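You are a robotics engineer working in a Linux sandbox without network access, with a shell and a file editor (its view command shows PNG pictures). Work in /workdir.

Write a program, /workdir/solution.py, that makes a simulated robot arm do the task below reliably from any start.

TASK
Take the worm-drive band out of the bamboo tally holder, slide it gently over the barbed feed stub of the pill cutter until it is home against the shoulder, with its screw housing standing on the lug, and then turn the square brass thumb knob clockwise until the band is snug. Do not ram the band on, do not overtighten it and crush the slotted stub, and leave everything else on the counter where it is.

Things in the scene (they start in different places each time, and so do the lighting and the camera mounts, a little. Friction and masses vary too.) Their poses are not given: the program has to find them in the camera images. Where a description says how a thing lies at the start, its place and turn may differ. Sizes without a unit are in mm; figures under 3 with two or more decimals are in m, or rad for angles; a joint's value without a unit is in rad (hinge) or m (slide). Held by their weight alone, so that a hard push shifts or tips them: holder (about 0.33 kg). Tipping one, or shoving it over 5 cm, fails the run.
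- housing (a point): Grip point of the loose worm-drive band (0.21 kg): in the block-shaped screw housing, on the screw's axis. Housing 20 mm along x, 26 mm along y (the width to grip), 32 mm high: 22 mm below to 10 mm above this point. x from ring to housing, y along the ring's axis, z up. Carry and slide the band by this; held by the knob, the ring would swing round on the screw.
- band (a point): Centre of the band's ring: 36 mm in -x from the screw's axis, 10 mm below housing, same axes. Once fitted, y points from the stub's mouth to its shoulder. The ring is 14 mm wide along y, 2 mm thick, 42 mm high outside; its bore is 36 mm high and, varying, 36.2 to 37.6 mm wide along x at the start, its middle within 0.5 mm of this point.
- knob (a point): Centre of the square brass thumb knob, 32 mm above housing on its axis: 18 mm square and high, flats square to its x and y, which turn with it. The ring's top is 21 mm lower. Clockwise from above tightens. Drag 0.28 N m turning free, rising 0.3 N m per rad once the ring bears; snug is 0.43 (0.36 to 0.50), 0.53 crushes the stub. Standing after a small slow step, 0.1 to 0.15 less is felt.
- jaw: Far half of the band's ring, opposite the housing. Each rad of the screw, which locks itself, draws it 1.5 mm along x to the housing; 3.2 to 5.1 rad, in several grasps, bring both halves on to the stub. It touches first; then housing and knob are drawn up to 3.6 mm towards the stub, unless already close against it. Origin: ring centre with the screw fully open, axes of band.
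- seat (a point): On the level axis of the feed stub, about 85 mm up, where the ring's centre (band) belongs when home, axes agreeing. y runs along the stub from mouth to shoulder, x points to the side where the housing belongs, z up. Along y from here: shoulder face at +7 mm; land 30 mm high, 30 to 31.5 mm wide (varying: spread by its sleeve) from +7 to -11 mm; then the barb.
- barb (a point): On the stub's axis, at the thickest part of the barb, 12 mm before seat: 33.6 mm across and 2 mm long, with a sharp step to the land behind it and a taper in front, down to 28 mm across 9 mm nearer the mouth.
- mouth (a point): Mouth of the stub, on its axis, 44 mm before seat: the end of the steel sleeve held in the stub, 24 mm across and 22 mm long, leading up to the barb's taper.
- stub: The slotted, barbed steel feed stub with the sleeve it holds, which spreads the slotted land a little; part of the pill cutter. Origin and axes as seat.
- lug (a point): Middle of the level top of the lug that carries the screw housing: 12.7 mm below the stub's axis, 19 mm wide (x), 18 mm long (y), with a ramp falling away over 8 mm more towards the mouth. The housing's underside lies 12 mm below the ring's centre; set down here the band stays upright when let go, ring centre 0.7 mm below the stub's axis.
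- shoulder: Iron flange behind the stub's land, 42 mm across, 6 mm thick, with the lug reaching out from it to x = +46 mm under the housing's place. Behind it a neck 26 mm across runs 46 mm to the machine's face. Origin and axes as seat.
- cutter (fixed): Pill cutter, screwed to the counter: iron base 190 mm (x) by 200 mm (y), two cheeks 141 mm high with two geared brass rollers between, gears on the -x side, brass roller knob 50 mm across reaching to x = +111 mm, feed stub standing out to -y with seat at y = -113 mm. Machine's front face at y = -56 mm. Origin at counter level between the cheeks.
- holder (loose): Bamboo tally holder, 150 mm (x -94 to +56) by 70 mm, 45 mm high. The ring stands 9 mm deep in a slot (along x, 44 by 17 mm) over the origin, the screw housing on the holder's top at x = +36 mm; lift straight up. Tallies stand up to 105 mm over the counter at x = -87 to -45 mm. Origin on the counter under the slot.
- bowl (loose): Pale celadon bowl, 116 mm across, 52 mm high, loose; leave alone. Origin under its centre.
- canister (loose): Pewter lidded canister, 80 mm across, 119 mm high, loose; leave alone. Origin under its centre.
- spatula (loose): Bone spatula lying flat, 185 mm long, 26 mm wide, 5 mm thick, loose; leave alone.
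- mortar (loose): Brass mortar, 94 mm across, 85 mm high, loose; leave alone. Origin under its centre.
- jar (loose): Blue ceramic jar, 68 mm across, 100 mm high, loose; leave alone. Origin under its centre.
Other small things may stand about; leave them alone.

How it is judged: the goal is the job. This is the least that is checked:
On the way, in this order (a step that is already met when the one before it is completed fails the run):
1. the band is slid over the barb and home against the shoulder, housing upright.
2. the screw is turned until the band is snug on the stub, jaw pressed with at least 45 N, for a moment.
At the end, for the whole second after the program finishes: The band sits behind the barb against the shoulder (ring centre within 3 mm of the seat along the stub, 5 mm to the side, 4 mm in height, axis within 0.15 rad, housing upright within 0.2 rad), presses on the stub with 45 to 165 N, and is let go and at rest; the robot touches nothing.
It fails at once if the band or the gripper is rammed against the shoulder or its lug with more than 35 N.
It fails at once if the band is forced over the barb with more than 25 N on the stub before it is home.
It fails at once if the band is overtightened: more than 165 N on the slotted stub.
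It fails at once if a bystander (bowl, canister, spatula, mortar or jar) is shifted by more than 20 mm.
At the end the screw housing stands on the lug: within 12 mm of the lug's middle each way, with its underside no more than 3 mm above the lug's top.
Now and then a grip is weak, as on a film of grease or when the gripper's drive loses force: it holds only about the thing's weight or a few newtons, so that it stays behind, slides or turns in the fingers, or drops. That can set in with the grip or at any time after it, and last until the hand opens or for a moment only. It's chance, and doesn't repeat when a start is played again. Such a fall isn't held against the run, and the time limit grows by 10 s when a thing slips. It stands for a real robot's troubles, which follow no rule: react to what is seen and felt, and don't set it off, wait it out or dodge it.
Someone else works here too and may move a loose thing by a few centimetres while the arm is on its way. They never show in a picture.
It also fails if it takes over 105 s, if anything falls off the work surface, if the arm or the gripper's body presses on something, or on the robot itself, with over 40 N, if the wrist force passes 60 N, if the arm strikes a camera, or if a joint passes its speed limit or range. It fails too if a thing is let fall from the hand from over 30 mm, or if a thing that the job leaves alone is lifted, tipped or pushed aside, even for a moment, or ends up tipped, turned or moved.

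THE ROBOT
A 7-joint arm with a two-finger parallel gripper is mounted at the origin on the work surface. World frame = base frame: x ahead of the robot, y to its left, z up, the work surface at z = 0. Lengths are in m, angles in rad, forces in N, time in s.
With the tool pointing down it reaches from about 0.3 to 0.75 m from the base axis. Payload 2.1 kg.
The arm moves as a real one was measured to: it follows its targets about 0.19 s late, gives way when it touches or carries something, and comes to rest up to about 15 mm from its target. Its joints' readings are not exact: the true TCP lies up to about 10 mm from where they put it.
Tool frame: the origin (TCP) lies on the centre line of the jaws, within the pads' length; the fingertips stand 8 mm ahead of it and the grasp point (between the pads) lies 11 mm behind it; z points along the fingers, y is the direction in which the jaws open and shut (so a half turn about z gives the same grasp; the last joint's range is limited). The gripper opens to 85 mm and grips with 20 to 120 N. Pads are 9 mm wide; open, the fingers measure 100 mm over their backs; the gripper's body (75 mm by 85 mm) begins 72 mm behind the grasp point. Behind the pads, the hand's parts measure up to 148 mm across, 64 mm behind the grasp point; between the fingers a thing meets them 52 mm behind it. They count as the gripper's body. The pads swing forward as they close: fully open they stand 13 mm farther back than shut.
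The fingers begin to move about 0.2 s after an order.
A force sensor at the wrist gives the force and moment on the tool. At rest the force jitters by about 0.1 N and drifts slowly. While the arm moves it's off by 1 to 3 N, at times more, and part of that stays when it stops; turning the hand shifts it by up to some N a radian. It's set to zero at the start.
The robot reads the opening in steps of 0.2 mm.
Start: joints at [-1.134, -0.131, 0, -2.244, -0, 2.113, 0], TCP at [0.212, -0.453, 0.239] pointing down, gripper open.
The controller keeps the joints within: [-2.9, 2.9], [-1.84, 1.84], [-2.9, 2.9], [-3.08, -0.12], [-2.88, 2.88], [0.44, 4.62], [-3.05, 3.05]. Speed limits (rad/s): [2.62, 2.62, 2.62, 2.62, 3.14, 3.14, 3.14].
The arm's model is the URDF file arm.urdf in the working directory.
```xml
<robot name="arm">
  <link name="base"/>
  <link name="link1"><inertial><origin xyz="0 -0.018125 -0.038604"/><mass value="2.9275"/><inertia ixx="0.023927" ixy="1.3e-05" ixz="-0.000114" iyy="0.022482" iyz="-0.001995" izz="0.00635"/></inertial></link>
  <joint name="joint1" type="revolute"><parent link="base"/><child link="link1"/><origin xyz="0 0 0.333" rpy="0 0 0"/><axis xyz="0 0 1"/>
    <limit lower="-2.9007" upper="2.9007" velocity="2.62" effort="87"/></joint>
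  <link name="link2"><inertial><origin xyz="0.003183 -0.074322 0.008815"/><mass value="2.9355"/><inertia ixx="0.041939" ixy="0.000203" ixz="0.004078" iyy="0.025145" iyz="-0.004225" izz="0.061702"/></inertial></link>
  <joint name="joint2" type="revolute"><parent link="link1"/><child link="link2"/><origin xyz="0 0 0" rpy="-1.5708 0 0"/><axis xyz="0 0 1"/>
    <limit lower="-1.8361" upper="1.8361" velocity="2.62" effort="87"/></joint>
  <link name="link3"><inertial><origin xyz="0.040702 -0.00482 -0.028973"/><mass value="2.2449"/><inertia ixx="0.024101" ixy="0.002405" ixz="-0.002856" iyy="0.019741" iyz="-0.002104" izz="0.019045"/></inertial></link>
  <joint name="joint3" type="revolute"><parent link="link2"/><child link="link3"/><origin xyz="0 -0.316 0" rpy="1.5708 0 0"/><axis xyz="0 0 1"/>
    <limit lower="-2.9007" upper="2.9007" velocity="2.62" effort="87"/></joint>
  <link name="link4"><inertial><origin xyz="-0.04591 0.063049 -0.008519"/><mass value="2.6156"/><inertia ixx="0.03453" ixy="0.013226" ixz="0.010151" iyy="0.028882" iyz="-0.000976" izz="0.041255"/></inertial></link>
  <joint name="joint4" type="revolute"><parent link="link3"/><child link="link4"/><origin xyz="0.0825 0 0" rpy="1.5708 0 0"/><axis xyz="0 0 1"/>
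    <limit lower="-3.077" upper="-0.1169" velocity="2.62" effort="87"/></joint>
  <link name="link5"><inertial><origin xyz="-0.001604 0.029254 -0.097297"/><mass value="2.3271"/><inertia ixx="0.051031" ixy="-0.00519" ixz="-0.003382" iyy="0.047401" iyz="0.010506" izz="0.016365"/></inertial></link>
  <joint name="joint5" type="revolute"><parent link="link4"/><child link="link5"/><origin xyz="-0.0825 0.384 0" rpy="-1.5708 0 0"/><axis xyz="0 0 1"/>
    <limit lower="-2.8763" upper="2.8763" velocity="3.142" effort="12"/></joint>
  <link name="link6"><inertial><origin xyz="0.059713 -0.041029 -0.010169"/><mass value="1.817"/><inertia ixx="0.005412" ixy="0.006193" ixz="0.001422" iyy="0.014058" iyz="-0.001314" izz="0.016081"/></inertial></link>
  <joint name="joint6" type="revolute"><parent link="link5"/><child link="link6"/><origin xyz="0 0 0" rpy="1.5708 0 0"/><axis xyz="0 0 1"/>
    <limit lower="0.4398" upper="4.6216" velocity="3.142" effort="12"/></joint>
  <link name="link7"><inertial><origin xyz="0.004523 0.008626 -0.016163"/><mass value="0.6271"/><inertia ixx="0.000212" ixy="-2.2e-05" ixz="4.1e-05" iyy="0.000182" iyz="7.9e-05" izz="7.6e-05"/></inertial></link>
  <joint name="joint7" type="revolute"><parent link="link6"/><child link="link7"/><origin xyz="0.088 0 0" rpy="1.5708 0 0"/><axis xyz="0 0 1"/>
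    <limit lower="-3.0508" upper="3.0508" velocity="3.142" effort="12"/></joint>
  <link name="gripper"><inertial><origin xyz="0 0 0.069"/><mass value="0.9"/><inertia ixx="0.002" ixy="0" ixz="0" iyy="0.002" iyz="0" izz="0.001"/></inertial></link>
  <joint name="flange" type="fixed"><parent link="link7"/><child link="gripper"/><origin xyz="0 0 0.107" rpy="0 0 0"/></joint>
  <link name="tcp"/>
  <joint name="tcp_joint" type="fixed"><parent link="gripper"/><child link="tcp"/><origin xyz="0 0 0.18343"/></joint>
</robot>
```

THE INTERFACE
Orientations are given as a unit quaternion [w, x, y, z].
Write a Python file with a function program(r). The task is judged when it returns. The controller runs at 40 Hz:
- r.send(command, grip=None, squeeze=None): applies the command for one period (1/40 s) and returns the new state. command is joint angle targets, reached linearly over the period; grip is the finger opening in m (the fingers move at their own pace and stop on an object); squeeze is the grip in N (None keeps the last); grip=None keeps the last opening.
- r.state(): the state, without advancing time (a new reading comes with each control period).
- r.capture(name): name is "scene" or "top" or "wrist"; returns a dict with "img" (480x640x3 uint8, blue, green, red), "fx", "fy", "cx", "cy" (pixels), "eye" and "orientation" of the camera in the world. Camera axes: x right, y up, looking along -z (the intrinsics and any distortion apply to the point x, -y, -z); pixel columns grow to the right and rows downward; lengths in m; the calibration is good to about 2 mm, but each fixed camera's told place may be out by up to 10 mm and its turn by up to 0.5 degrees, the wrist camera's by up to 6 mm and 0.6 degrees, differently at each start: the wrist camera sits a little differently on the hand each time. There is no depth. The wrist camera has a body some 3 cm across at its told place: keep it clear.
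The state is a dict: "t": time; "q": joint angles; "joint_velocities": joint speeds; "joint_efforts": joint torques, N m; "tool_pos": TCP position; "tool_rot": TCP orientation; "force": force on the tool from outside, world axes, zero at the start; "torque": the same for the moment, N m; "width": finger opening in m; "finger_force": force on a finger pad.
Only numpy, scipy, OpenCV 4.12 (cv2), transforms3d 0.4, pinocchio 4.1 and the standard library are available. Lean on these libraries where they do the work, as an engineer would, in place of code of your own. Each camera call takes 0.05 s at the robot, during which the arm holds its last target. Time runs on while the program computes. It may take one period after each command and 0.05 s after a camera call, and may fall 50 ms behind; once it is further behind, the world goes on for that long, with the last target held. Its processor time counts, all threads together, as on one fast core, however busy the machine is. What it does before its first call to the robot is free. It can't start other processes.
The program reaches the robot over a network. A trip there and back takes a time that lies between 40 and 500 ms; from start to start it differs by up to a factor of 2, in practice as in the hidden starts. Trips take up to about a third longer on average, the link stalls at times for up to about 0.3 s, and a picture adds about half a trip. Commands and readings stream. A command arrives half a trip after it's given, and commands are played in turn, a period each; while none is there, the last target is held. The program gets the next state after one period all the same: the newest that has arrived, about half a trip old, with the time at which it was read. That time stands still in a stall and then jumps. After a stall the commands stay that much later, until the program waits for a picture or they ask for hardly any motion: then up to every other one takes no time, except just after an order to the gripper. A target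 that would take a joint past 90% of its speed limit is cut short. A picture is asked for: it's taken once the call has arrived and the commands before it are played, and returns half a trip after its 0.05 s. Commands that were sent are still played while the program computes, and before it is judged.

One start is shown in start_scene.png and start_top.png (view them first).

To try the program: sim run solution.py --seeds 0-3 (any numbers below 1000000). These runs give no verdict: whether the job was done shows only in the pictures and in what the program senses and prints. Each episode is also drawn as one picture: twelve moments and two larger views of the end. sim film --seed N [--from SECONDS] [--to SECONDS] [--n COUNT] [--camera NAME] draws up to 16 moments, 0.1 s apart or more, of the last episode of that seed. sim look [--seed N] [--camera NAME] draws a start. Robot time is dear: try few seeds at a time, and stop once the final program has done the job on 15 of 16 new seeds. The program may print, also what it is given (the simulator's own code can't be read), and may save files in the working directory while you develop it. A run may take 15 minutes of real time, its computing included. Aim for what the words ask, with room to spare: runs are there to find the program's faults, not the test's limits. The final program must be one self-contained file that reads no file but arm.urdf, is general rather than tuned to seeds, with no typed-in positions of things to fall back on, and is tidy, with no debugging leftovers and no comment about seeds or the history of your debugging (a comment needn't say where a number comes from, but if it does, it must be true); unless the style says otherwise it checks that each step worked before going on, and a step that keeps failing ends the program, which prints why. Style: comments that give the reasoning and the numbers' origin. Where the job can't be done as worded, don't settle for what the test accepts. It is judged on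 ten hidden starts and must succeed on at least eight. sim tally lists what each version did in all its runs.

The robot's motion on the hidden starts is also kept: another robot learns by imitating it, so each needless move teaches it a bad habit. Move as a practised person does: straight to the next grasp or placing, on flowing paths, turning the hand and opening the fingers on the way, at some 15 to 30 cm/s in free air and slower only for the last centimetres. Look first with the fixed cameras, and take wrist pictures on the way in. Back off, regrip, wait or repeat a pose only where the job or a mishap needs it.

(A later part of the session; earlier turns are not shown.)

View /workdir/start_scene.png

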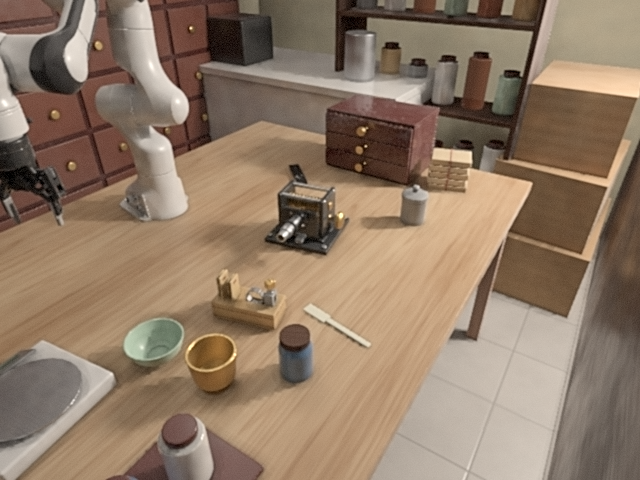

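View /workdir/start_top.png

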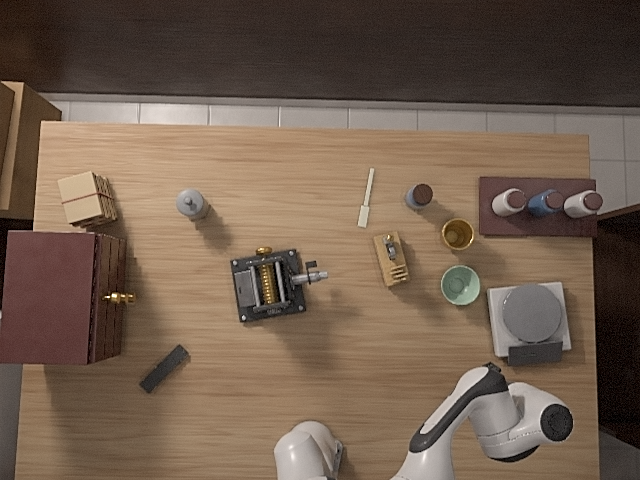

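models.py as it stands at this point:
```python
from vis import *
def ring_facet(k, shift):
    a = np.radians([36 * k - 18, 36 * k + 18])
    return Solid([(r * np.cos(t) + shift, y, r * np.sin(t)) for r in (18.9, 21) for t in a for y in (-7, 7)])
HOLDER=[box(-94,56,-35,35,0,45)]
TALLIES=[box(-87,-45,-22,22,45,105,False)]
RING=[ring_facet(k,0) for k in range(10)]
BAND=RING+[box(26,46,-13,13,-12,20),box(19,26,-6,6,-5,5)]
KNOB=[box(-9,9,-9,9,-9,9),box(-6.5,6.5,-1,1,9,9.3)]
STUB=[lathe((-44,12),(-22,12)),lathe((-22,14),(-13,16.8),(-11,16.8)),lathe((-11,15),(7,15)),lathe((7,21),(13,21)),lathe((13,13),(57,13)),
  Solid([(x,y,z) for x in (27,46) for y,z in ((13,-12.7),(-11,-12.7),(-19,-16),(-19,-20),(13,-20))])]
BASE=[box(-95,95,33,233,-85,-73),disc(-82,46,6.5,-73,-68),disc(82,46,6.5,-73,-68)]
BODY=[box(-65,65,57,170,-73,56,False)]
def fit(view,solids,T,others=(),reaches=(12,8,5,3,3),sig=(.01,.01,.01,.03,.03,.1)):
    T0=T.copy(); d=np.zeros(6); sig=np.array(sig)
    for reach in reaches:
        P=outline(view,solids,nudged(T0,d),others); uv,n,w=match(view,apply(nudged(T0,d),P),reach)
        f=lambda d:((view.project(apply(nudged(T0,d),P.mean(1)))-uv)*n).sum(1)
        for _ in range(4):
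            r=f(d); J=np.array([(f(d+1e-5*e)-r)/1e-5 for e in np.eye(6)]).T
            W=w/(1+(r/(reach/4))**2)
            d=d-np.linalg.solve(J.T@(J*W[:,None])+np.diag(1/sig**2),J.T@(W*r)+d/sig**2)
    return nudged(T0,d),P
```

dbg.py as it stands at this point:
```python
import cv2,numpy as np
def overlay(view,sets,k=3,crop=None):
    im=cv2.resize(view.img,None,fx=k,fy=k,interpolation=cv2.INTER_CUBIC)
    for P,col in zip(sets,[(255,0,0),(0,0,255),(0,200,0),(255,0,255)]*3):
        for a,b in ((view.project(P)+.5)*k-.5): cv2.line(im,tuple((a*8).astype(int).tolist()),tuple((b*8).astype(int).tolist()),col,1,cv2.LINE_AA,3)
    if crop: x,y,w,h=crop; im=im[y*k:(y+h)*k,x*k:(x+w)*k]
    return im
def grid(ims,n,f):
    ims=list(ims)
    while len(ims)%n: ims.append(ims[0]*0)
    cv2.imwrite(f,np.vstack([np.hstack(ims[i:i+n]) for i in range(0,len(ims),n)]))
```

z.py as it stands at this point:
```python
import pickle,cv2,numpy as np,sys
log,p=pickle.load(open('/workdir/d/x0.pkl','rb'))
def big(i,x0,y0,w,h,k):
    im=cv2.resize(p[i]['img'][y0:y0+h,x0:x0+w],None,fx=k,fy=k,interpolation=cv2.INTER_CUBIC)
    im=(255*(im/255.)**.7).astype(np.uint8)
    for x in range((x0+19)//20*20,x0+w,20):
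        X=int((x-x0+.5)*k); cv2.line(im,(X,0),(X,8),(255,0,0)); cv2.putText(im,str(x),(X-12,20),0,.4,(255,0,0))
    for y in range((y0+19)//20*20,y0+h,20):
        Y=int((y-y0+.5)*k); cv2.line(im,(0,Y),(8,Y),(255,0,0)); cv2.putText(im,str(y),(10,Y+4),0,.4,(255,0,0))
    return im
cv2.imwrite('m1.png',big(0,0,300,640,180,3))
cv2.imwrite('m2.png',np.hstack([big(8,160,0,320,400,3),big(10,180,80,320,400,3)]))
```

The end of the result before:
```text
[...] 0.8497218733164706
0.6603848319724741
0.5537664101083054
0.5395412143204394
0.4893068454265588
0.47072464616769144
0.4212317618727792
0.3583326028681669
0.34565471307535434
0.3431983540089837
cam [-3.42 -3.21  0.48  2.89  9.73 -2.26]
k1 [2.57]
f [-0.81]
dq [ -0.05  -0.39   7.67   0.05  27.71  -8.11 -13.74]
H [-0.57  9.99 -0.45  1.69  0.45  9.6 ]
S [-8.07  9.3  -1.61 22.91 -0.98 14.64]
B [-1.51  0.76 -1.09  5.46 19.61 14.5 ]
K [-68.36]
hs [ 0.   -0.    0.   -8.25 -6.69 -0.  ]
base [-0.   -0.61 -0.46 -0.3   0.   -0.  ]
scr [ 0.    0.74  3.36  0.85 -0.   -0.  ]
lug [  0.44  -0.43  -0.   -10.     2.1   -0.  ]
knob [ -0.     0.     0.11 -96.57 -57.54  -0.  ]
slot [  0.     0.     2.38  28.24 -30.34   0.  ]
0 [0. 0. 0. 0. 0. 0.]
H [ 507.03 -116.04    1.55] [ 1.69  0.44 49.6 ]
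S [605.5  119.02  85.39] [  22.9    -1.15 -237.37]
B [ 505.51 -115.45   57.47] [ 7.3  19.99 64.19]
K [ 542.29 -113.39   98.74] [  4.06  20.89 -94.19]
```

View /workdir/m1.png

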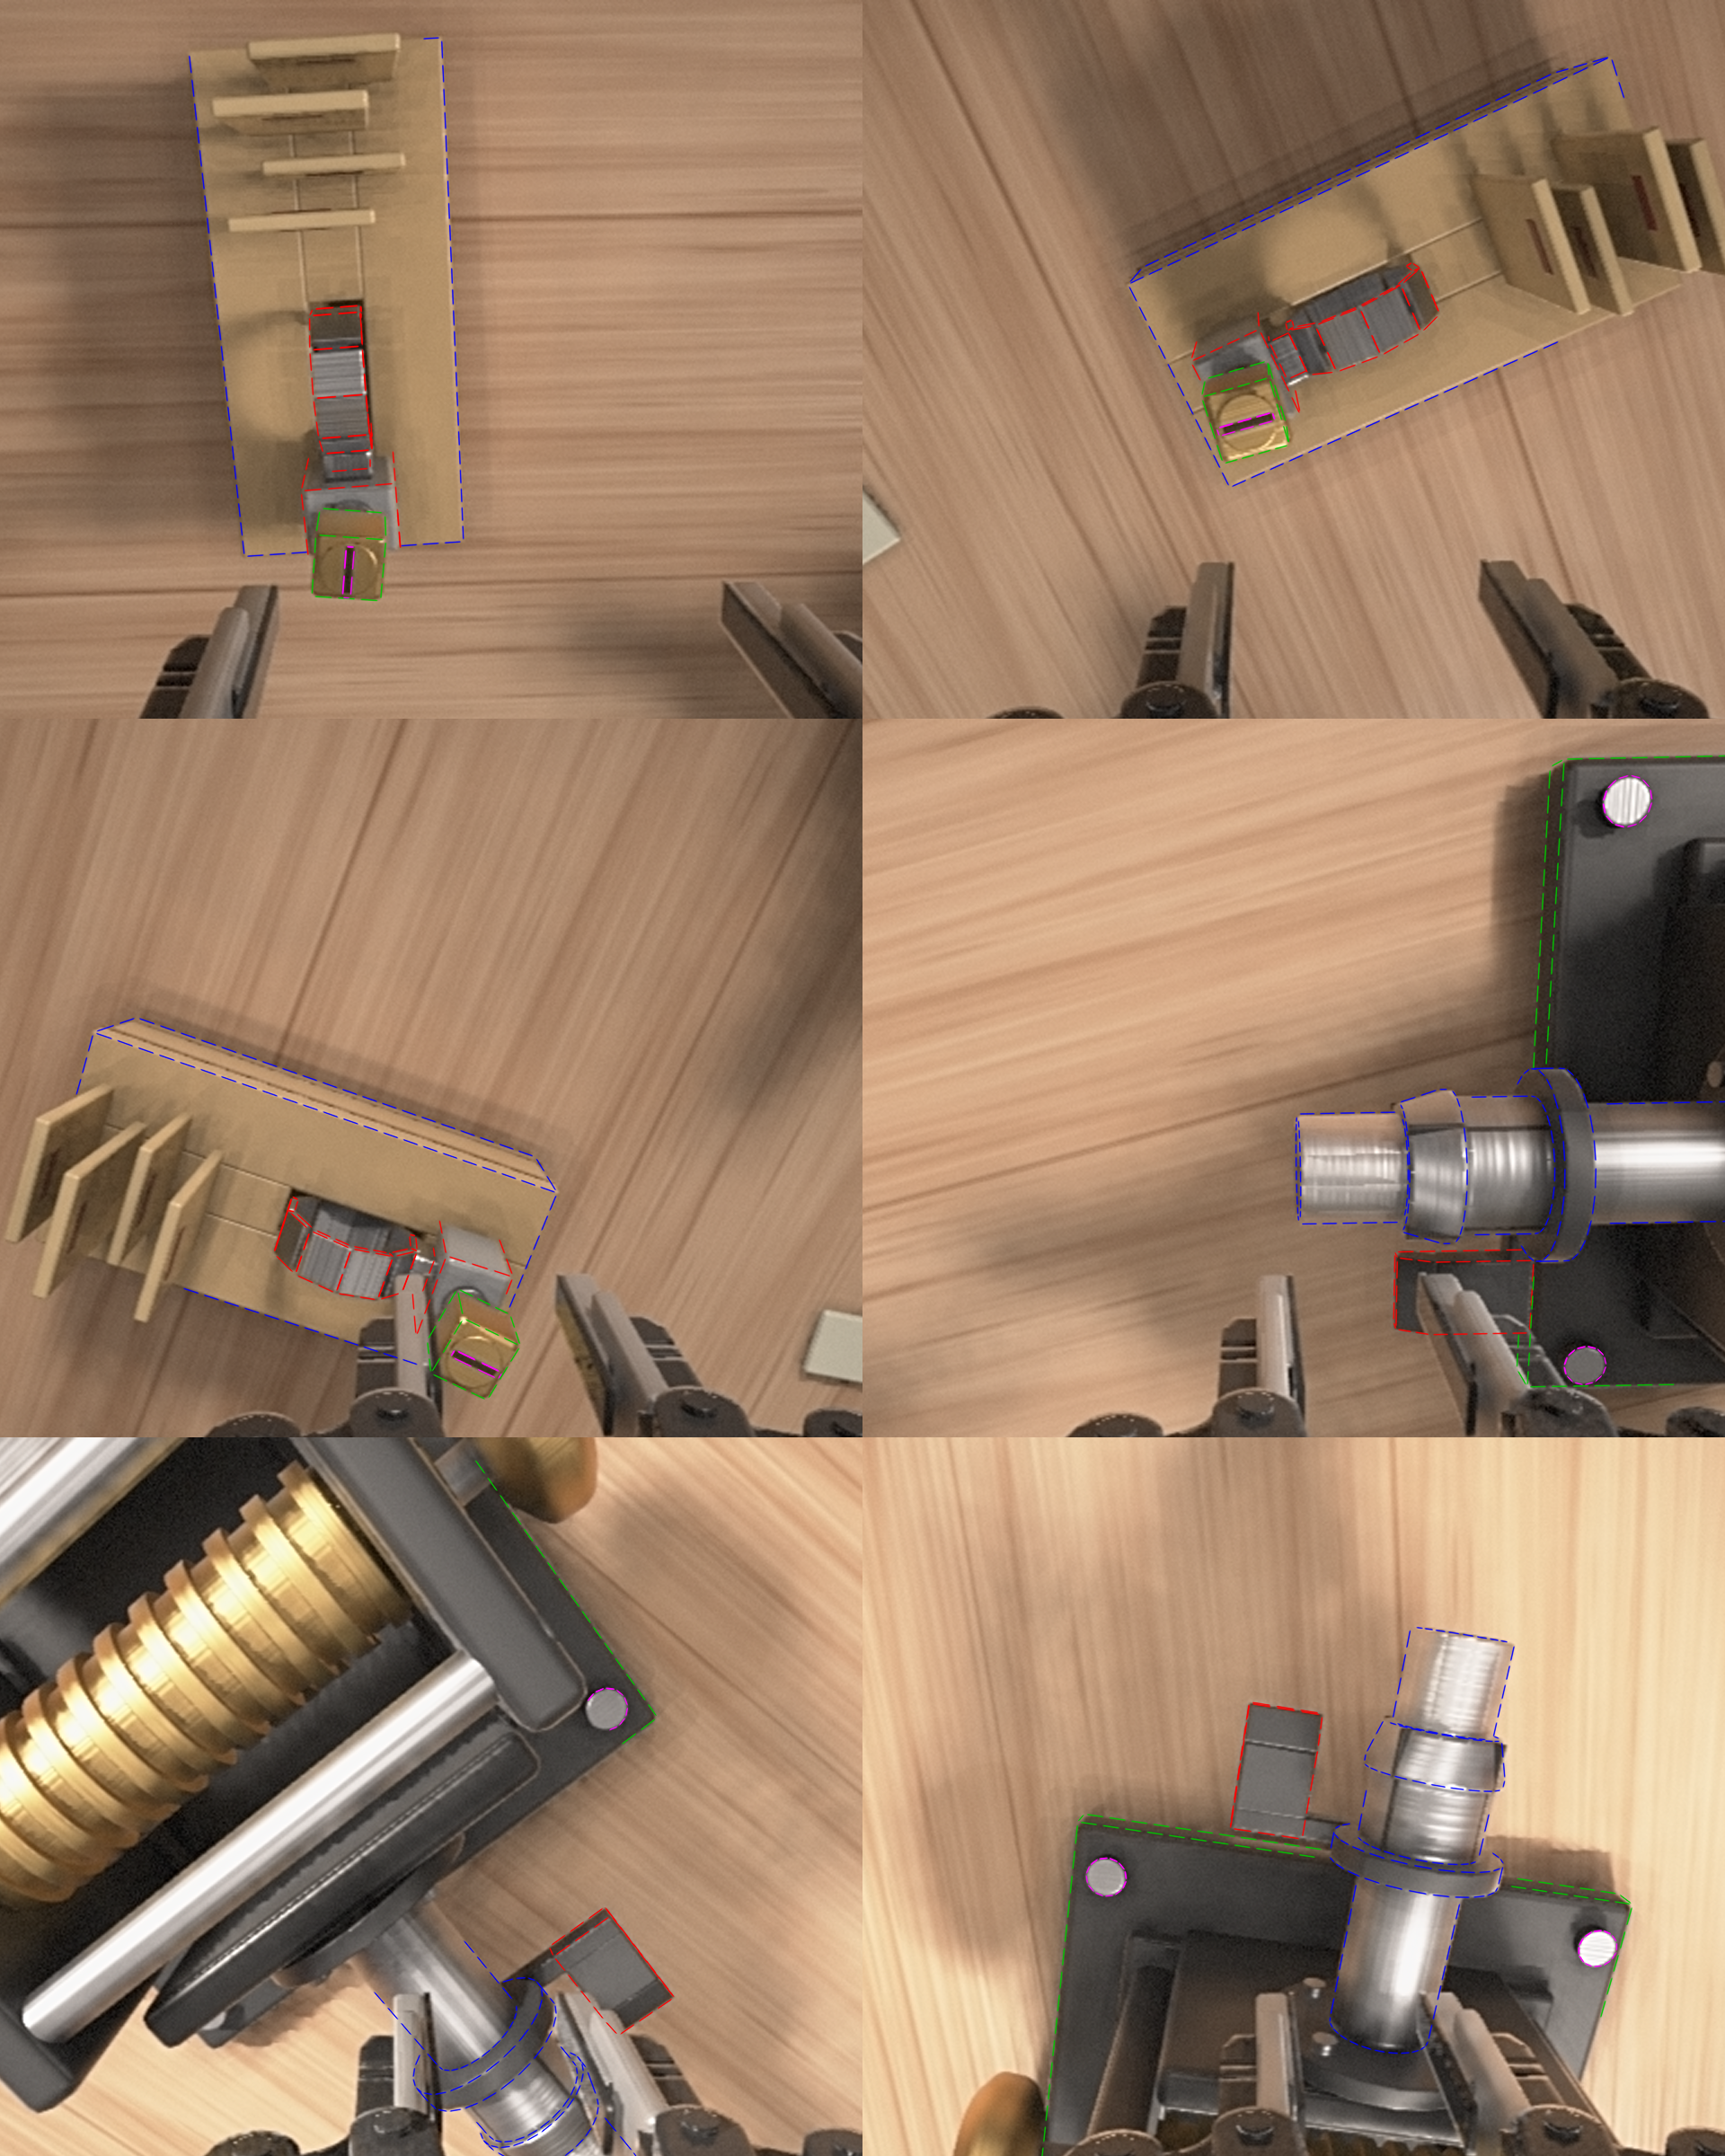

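```bash
cd /workdir; cat > cal3.py <<'E'
from models import *; from dbg import *
import pickle
from scipy.optimize import least_squares
np.set_printoptions(linewidth=200,suppress=True,precision=2)
log,p=pickle.load(open('/workdir/d/x0.pkl','rb'))
o,X=pickle.load(open('d/c2.pkl','rb')); X=nudged(SE3(X),o['cam']); print(X.translation*1e3)
def bp(u,v,axis,val):
    r=X.rotation@np.array([(u-321)/493.73,(v-236.51)/493.73,1]); return (X.translation+r*(val*1e-3-X.translation[axis])/r[axis])*1e3
# pad corners picked by hand (x4 zoom)
f=lambda x0,y0,u,v:(x0+u/4-.375,y0+v/4-.375)
for name,uv,y in [('L85 tip',f(100,240,619,344),42.65),('L85 tip2',f(100,240,622,425),42.65),('L85 root2',f(100,240,545,757),42.65),('R85 tip',f(400,240,1366-960,336),-42.65),('R85 tip2',f(400,240,1366-960,420),-42.65),('R85 root2',f(400,240,1598-960,748),-42.65),
  ('R50 tip',f(250,240,1737-960,1248-960),-24.95),('R50 tip2',f(250,240,1733-960,1328-960),-24.95),('R50 root',f(250,240,1883-960,1616-960),-24.95),('L50 tip',f(250,240,1188-960,1251-960),24.95),
  ('R26 tip',f(270,240,558,1236-960),-13),('R26 tip2',f(270,240,555,1318-960),-13),('R26 root',f(270,240,665,1595-960),-13),('L26 tip',f(270,240,277,1240-960),13)]:
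    print(name,bp(*uv,1,y),bp(*uv,0,4.5 if '2' in name[-1] or 'root' in name else -4.5))
E
python3 cal3.py
```

```text
[ -78.47   21.45 -161.23]
L85 tip [-4.18 42.65 -6.2 ] [-4.5  42.56 -6.87]
L85 tip2 [ 3.58 42.65 -5.99] [ 4.5  42.89 -4.26]
L85 root2 [  5.35  42.65 -48.55] [  4.5   42.43 -49.7 ]
R85 tip [ -4.31 -42.65  -4.58] [ -4.5  -42.49  -4.98]
R85 tip2 [  2.68 -42.65  -6.56] [  4.5  -44.08  -3.1 ]
R85 root2 [  4.   -42.65 -49.48] [  4.5  -43.04 -48.8 ]
R50 tip [ -4.77 -24.95   4.43] [ -4.5  -25.12   5.03]
R50 tip2 [  2.85 -24.95   3.72] [  4.5  -25.89   7.06]
R50 root [  3.72 -24.95 -39.63] [  4.5  -25.39 -38.48]
L50 tip [-5.15 24.95  2.69] [-4.5  24.98  4.14]
R26 tip [ -4.24 -13.     8.26] [ -4.5  -12.88   7.67]
R26 tip2 [  3.71 -13.     7.49] [  4.5  -13.33   9.12]
R26 root [  3.85 -13.   -36.9 ] [  4.5  -13.27 -35.92]
L26 tip [-2.92 13.   10.23] [-4.5  13.18  6.64]
```

```bash
cd /workdir; cat > cal4.py <<'E'
from models import *; from dbg import *
import pickle
np.set_printoptions(linewidth=200,suppress=True,precision=1)
log,p=pickle.load(open('/workdir/d/x0.pkl','rb'))
o,X=pickle.load(open('d/c2.pkl','rb')); X=nudged(SE3(X),o['cam']); X.translation=X.translation+[.0004,0,0]
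def bp(u,v,x):
    r=X.rotation@np.array([(u-321)/493.73,(v-236.51)/493.73,1]); return (X.translation+r*(x*1e-3-X.translation[0])/r[0])*1e3
for n,a,b in [('hole',(260,474),(619,472)),('pin',(183,414),(641,411)),('blk',(205,355),(571,351)),('blk2',(191,374),(596,369)),('plate',(225,338),(546,336)),('tip',(235,326),(521,324))]:
    xs=np.arange(-30,10,.1); e=[abs(bp(*a,x)[1]+bp(*b,x)[1]) for x in xs]; x=xs[np.argmin(e)]; print(n,bp(*a,x),bp(*b,x))
V=[View(p[i]) for i in (0,1,2)]
for v in V: v.T=X
lines=[(-4.5,[(236,326),(254,326)]),(-4.5,[(502,324),(520,324)]),((-4.5,4.5),[(502,324),(501,345)]),(4.5,[(501,345),(553,418)]),(4.5,[(553,418),(582,456)]),
 (-6.5,[(217,355),(200,401)]),(-6.5,[(547,337),(611,403)]),
 (-3,[(216,355),(205,355),(195,361),(176,403)]),(-3,[(563,351),(571,351),(585,360),(626,398)]),
 (-13.5,[(156,424),(160,415),(172,406),(186,403.5),(200,405),(209,409),(240,441)]),(-13.5,[(615,405),(625,401.5),(634,401)]),
 (-13.5,[(38,475),(58,441),(70,431),(85,424),(100,422.5),(112,425),(119,433)]),(-19,[(243,443),(257,437)]),(-19,[(264,440),(300,474)]),(-15,[(582,457),(575,474)])]
S=[]
for x,pts in lines:
    xs=x if isinstance(x,tuple) else [x]*len(pts)
    P=np.array([bp(*u,xx) for u,xx in zip(pts,xs)])*1e-3
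    S+=[(a,b) for a,b in zip(P,P[1:])]
S=np.array(S)
for v in V:
    uv,n,w=match(v,S,3); print(((uv-v.project(S.mean(1)))*n).sum(1))
grid([overlay(v,[S],3,(0,300,640,180)) for v in V],1,'m1.png')
E
python3 cal4.py
```

View /workdir/m1.png

```text
hole [-16.4  31.  -90.4] [-16.4 -31.  -90. ]
pin [-12.4  50.3 -67.9] [-12.4 -50.3 -66.8]
blk [ -7.7  53.3 -33.6] [ -7.7 -53.3 -31. ]
blk2 [ -8.3  54.5 -44.8] [ -8.3 -54.5 -42.1]
plate [ -8.9  49.  -25.4] [ -8.9 -49.  -23.8]
tip [-4.4 49.  -7.8] [ -4.4 -49.   -5.9]
[ 0.5  0.4 -0.4 -0.1  0.2 -0.4  0.9 -0.5  0.4 -0.2  0.6 -1.3 -0.8  0.7 -0.7  0.2  1.1 -0.9 -0.8 -0.7 -1.2 -0.1  0.2 -0.3 -0.1  0.2  2.1  0.4 -0.8  0.2]
[ 0.6  0.6  0.5  1.   1.4 -1.4  1.  -0.7  0.3 -0.3  0.7 -1.2 -1.1  0.6 -0.5 -2.   1.  -1.5  0.4 -0.5 -1.2 -0.4  0.6  0.4  0.5  1.5  2.4  1.4  0.7  0.1]
[ 0.6  0.4 -0.   1.   1.7 -1.4  1.  -1.5  0.  -0.2 -1.5 -1.3 -1.   0.6 -0.5  0.3  0.9 -1.5  0.5 -0.7 -0.9  0.1  0.6  0.2  0.3  1.6  2.3  1.4  0.5  0.4]
```

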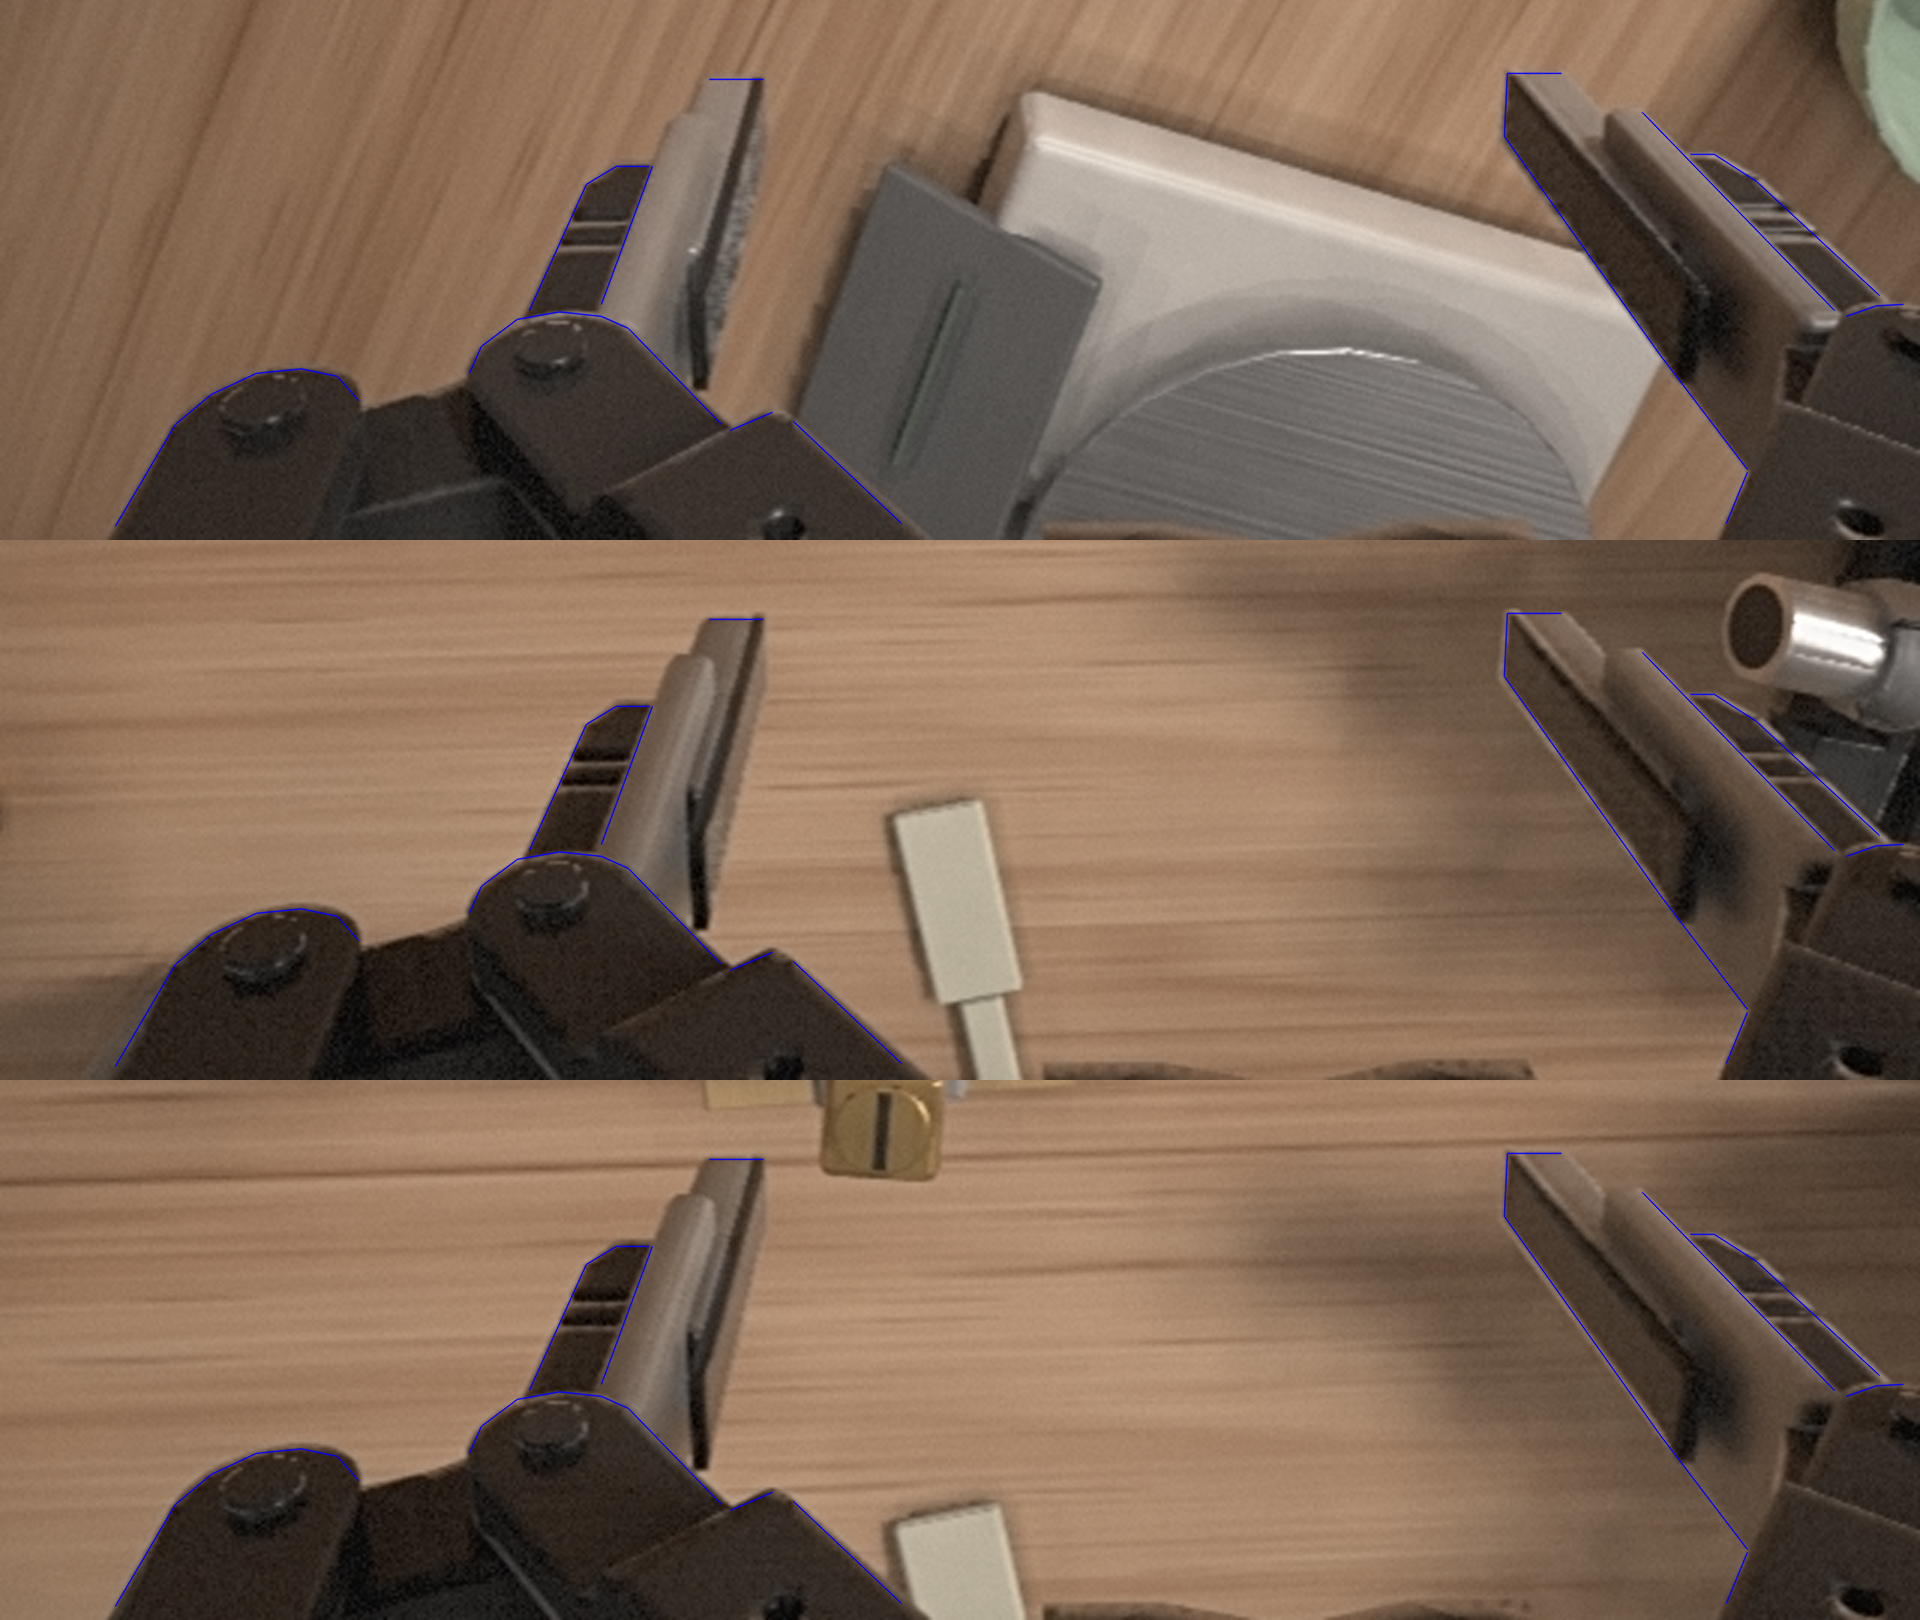

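```bash
cd /workdir; mkdir -p look; for s in $(seq 0 29); do f=$(sim look --seed $s --camera top | awk '{print $2}'); cp $f look/top_$s.png; done; for s in $(seq 0 15); do f=$(sim look --seed $s --camera wrist | awk '{print $2}'); cp $f look/wrist_$s.png; done
cat > z.py <<'E'
import cv2,numpy as np
from dbg import grid
ims=[cv2.imread(f'look/top_{s}.png')[130:370,150:470] for s in range(30)]
grid(ims,6,'m1.png'); o=[]
for im in ims:
    l=cv2.cvtColor(im.astype(np.float32)/255,cv2.COLOR_BGR2Lab)
    h=np.degrees(np.arctan2(l[...,2],l[...,1])); o.append(np.clip(128+(h-np.median(h))*8,0,255).astype(np.uint8))
grid(o,6,'m2.png')
E
python3 z.py
```

View /workdir/m1.png

View /workdir/m2.png

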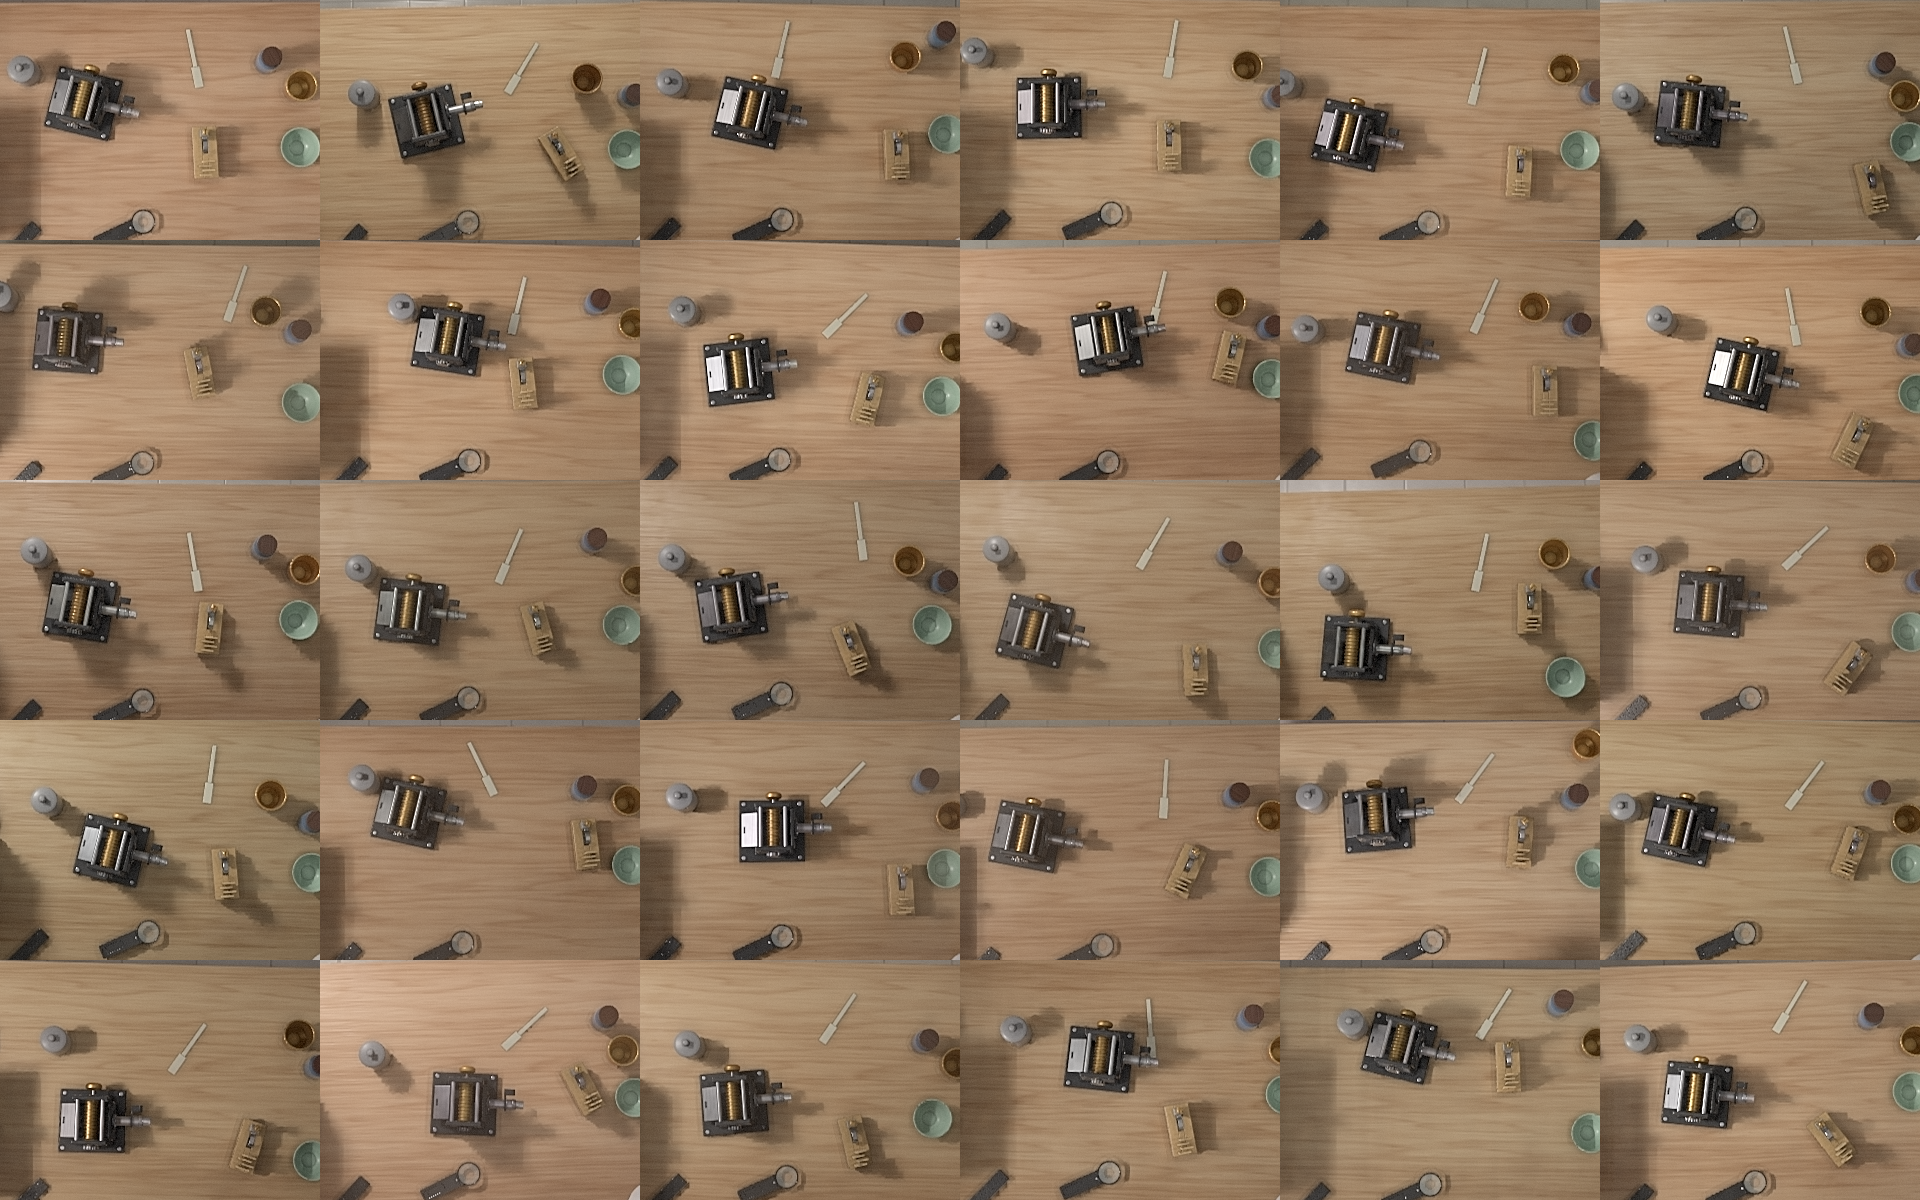

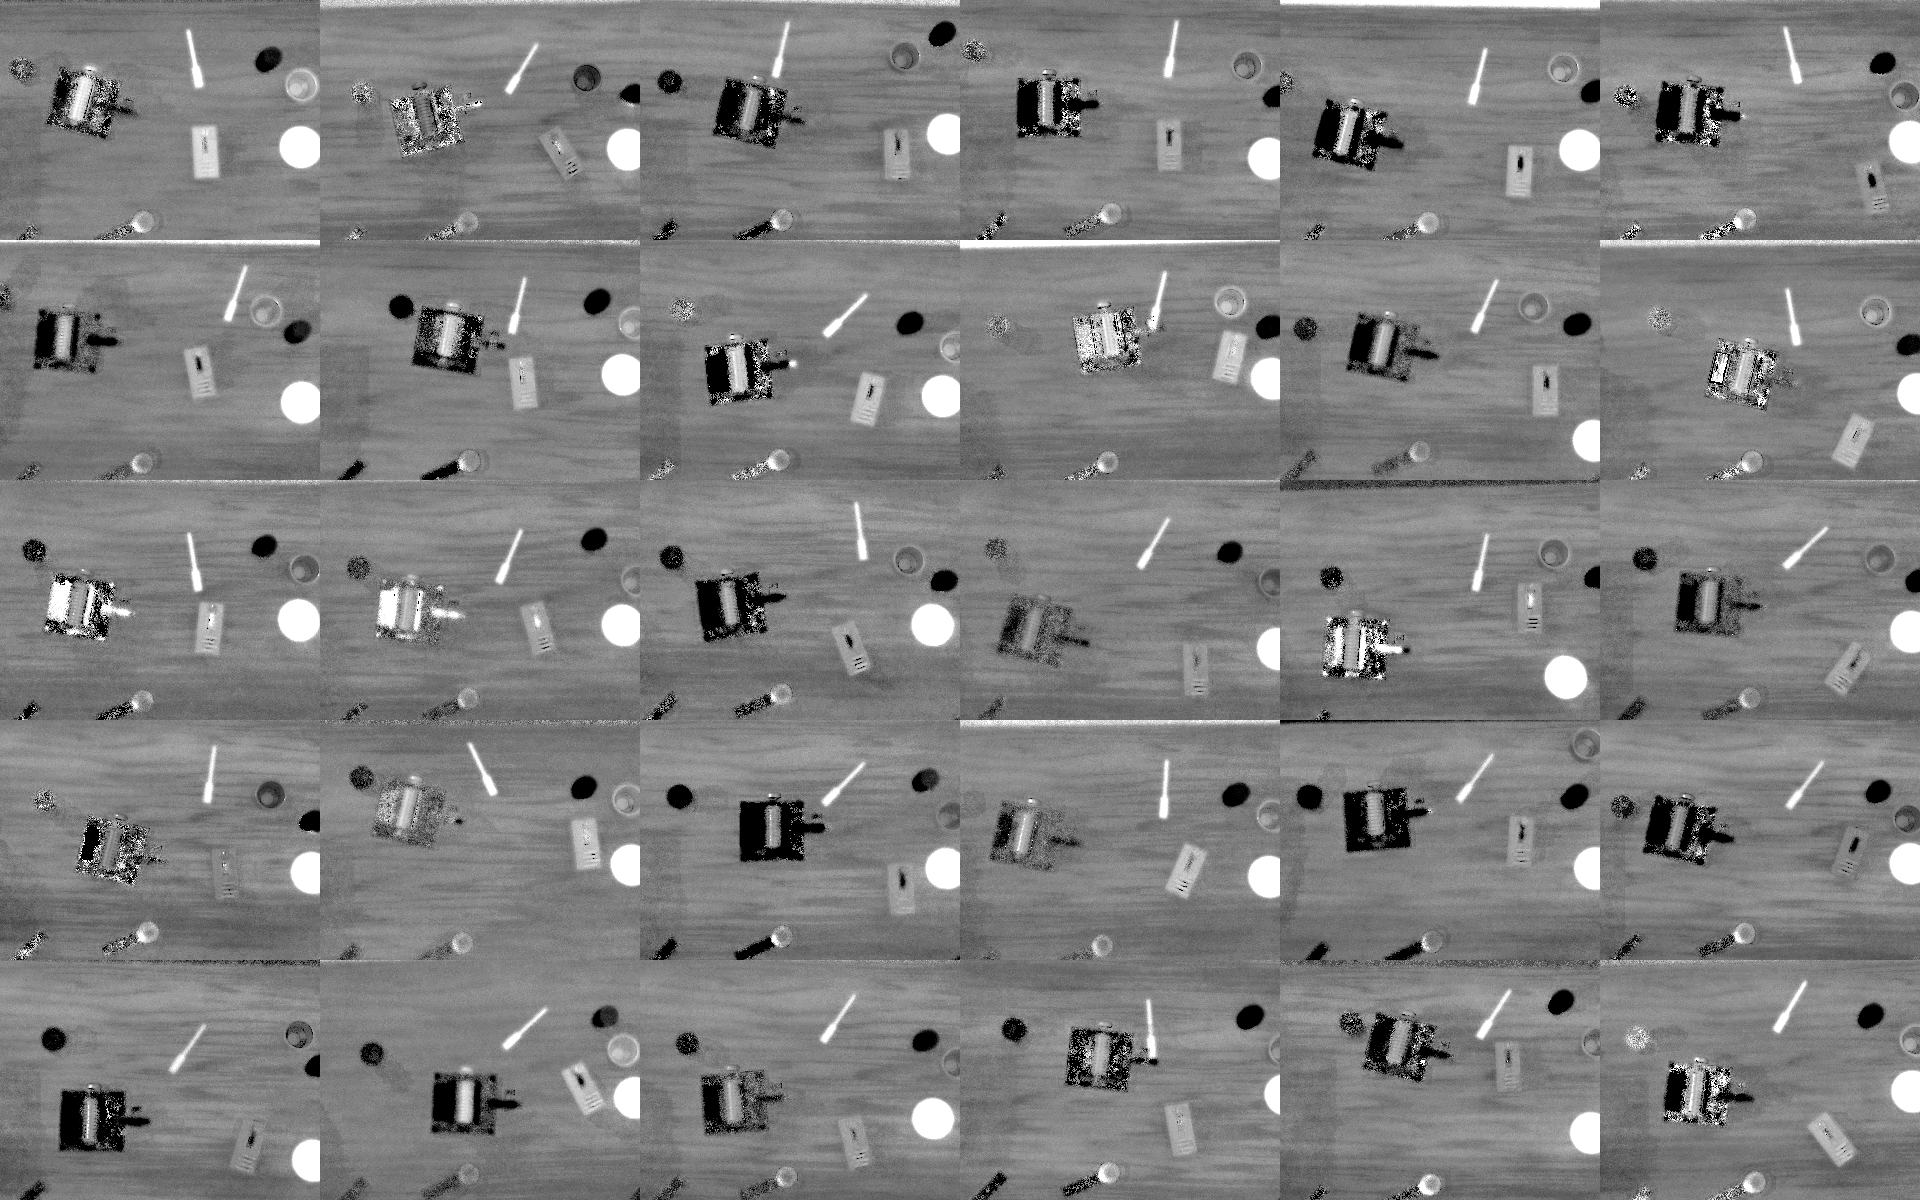

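```bash
cd /workdir; cat > cal5.py <<'E'
exec(open('cal4.py').read().split("lines=")[0])
lines=[(-4.5,[(236,326),(254,326)]),(-4.5,[(502,324),(520,324)]),((-4.5,4.5),[(502,324),(501,345)]),(4.5,[(501,345),(582,456)]),
 (-8,[(217,355),(200,401)]),(-8,[(547,337),(611,403)]),
 (-7.5,[(216,355),(205,355),(195,361),(176,403)]),(-7.5,[(563,351),(571,351),(585,360),(626,398)]),
 (-12.5,[(156,424),(160,415),(172,406),(186,403.5),(200,405),(209,409),(240,441)]),(-12.5,[(615,405),(625,401.5),(634,401)]),
 (-12.5,[(38,475),(58,441),(70,431),(85,424),(100,422.5),(112,425),(119,433)]),(-16.5,[(243,443),(257,437)]),(-16.5,[(264,440),(300,474)]),(-16.5,[(582,457),(575,474)])]
for x,pts in lines:
    xs=x if isinstance(x,tuple) else [x]*len(pts); pts=np.array(pts,float)
    for it in range(2):
        P=np.array([bp(*u,xx) for u,xx in zip(pts,xs)])*1e-3; S=np.stack([P[:-1],P[1:]],1)
        d=np.mean([match(v,S,2.5)[0]-v.project(S.mean(1)) for v in (V[0],V[0],V[1],V[2])],0)
        pts+=(np.vstack([d[:1],d])+np.vstack([d,d[-1:]]))/2
    print('    ['+', '.join('(%g, %.1f, %.1f)'%(xx,*bp(*u,xx)[1:]) for u,xx in zip(pts,xs))+'],')
E
python3 cal5.py
```

```text
hole [-16.4  31.  -90.4] [-16.4 -31.  -90. ]
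pin [-12.4  50.3 -67.9] [-12.4 -50.3 -66.8]
blk [ -7.7  53.3 -33.6] [ -7.7 -53.3 -31. ]
blk2 [ -8.3  54.5 -44.8] [ -8.3 -54.5 -42.1]
plate [ -8.9  49.  -25.4] [ -8.9 -49.  -23.8]
tip [-4.4 49.  -7.8] [ -4.4 -49.   -5.9]
    [(-4.5, 48.7, -7.5), (-4.5, 42.6, -7.5)],
    [(-4.5, -42.5, -5.8), (-4.5, -48.7, -5.8)],
    [(-4.5, -42.4, -5.9), (4.5, -43.7, -3.9)],
    [(4.5, -43.4, -18.0), (4.5, -42.9, -67.2)],
    [(-8, 50.0, -36.1), (-8, 49.7, -57.9)],
    [(-8, -50.3, -27.5), (-8, -50.2, -60.3)],
    [(-7.5, 50.4, -32.6), (-7.5, 53.4, -33.0), (-7.5, 55.5, -37.5), (-7.5, 55.4, -57.8)],
    [(-7.5, -50.8, -31.2), (-7.5, -53.0, -31.4), (-7.5, -54.4, -37.2), (-7.5, -55.1, -55.8)],
    [(-12.5, 55.2, -71.4), (-12.5, 55.1, -68.6), (-12.5, 53.3, -65.3), (-12.5, 50.7, -63.8), (-12.5, 47.4, -64.8), (-12.5, 44.8, -66.8), (-12.5, 36.2, -77.2)],
    [(-12.5, -45.7, -64.9), (-12.5, -48.7, -63.7), (-12.5, -50.7, -63.7)],
    [(-12.5, 71.6, -86.5), (-12.5, 72.8, -77.1), (-12.5, 72.0, -73.7), (-12.5, 69.9, -71.5), (-12.5, 67.0, -70.8), (-12.5, 64.0, -71.4), (-12.5, 61.4, -73.9)],
    [(-16.5, 35.2, -82.3), (-16.5, 32.8, -80.6)],
    [(-16.5, 30.9, -82.2), (-16.5, 23.9, -90.9)],
    [(-16.5, -26.4, -86.5), (-16.5, -23.0, -90.7)],
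```

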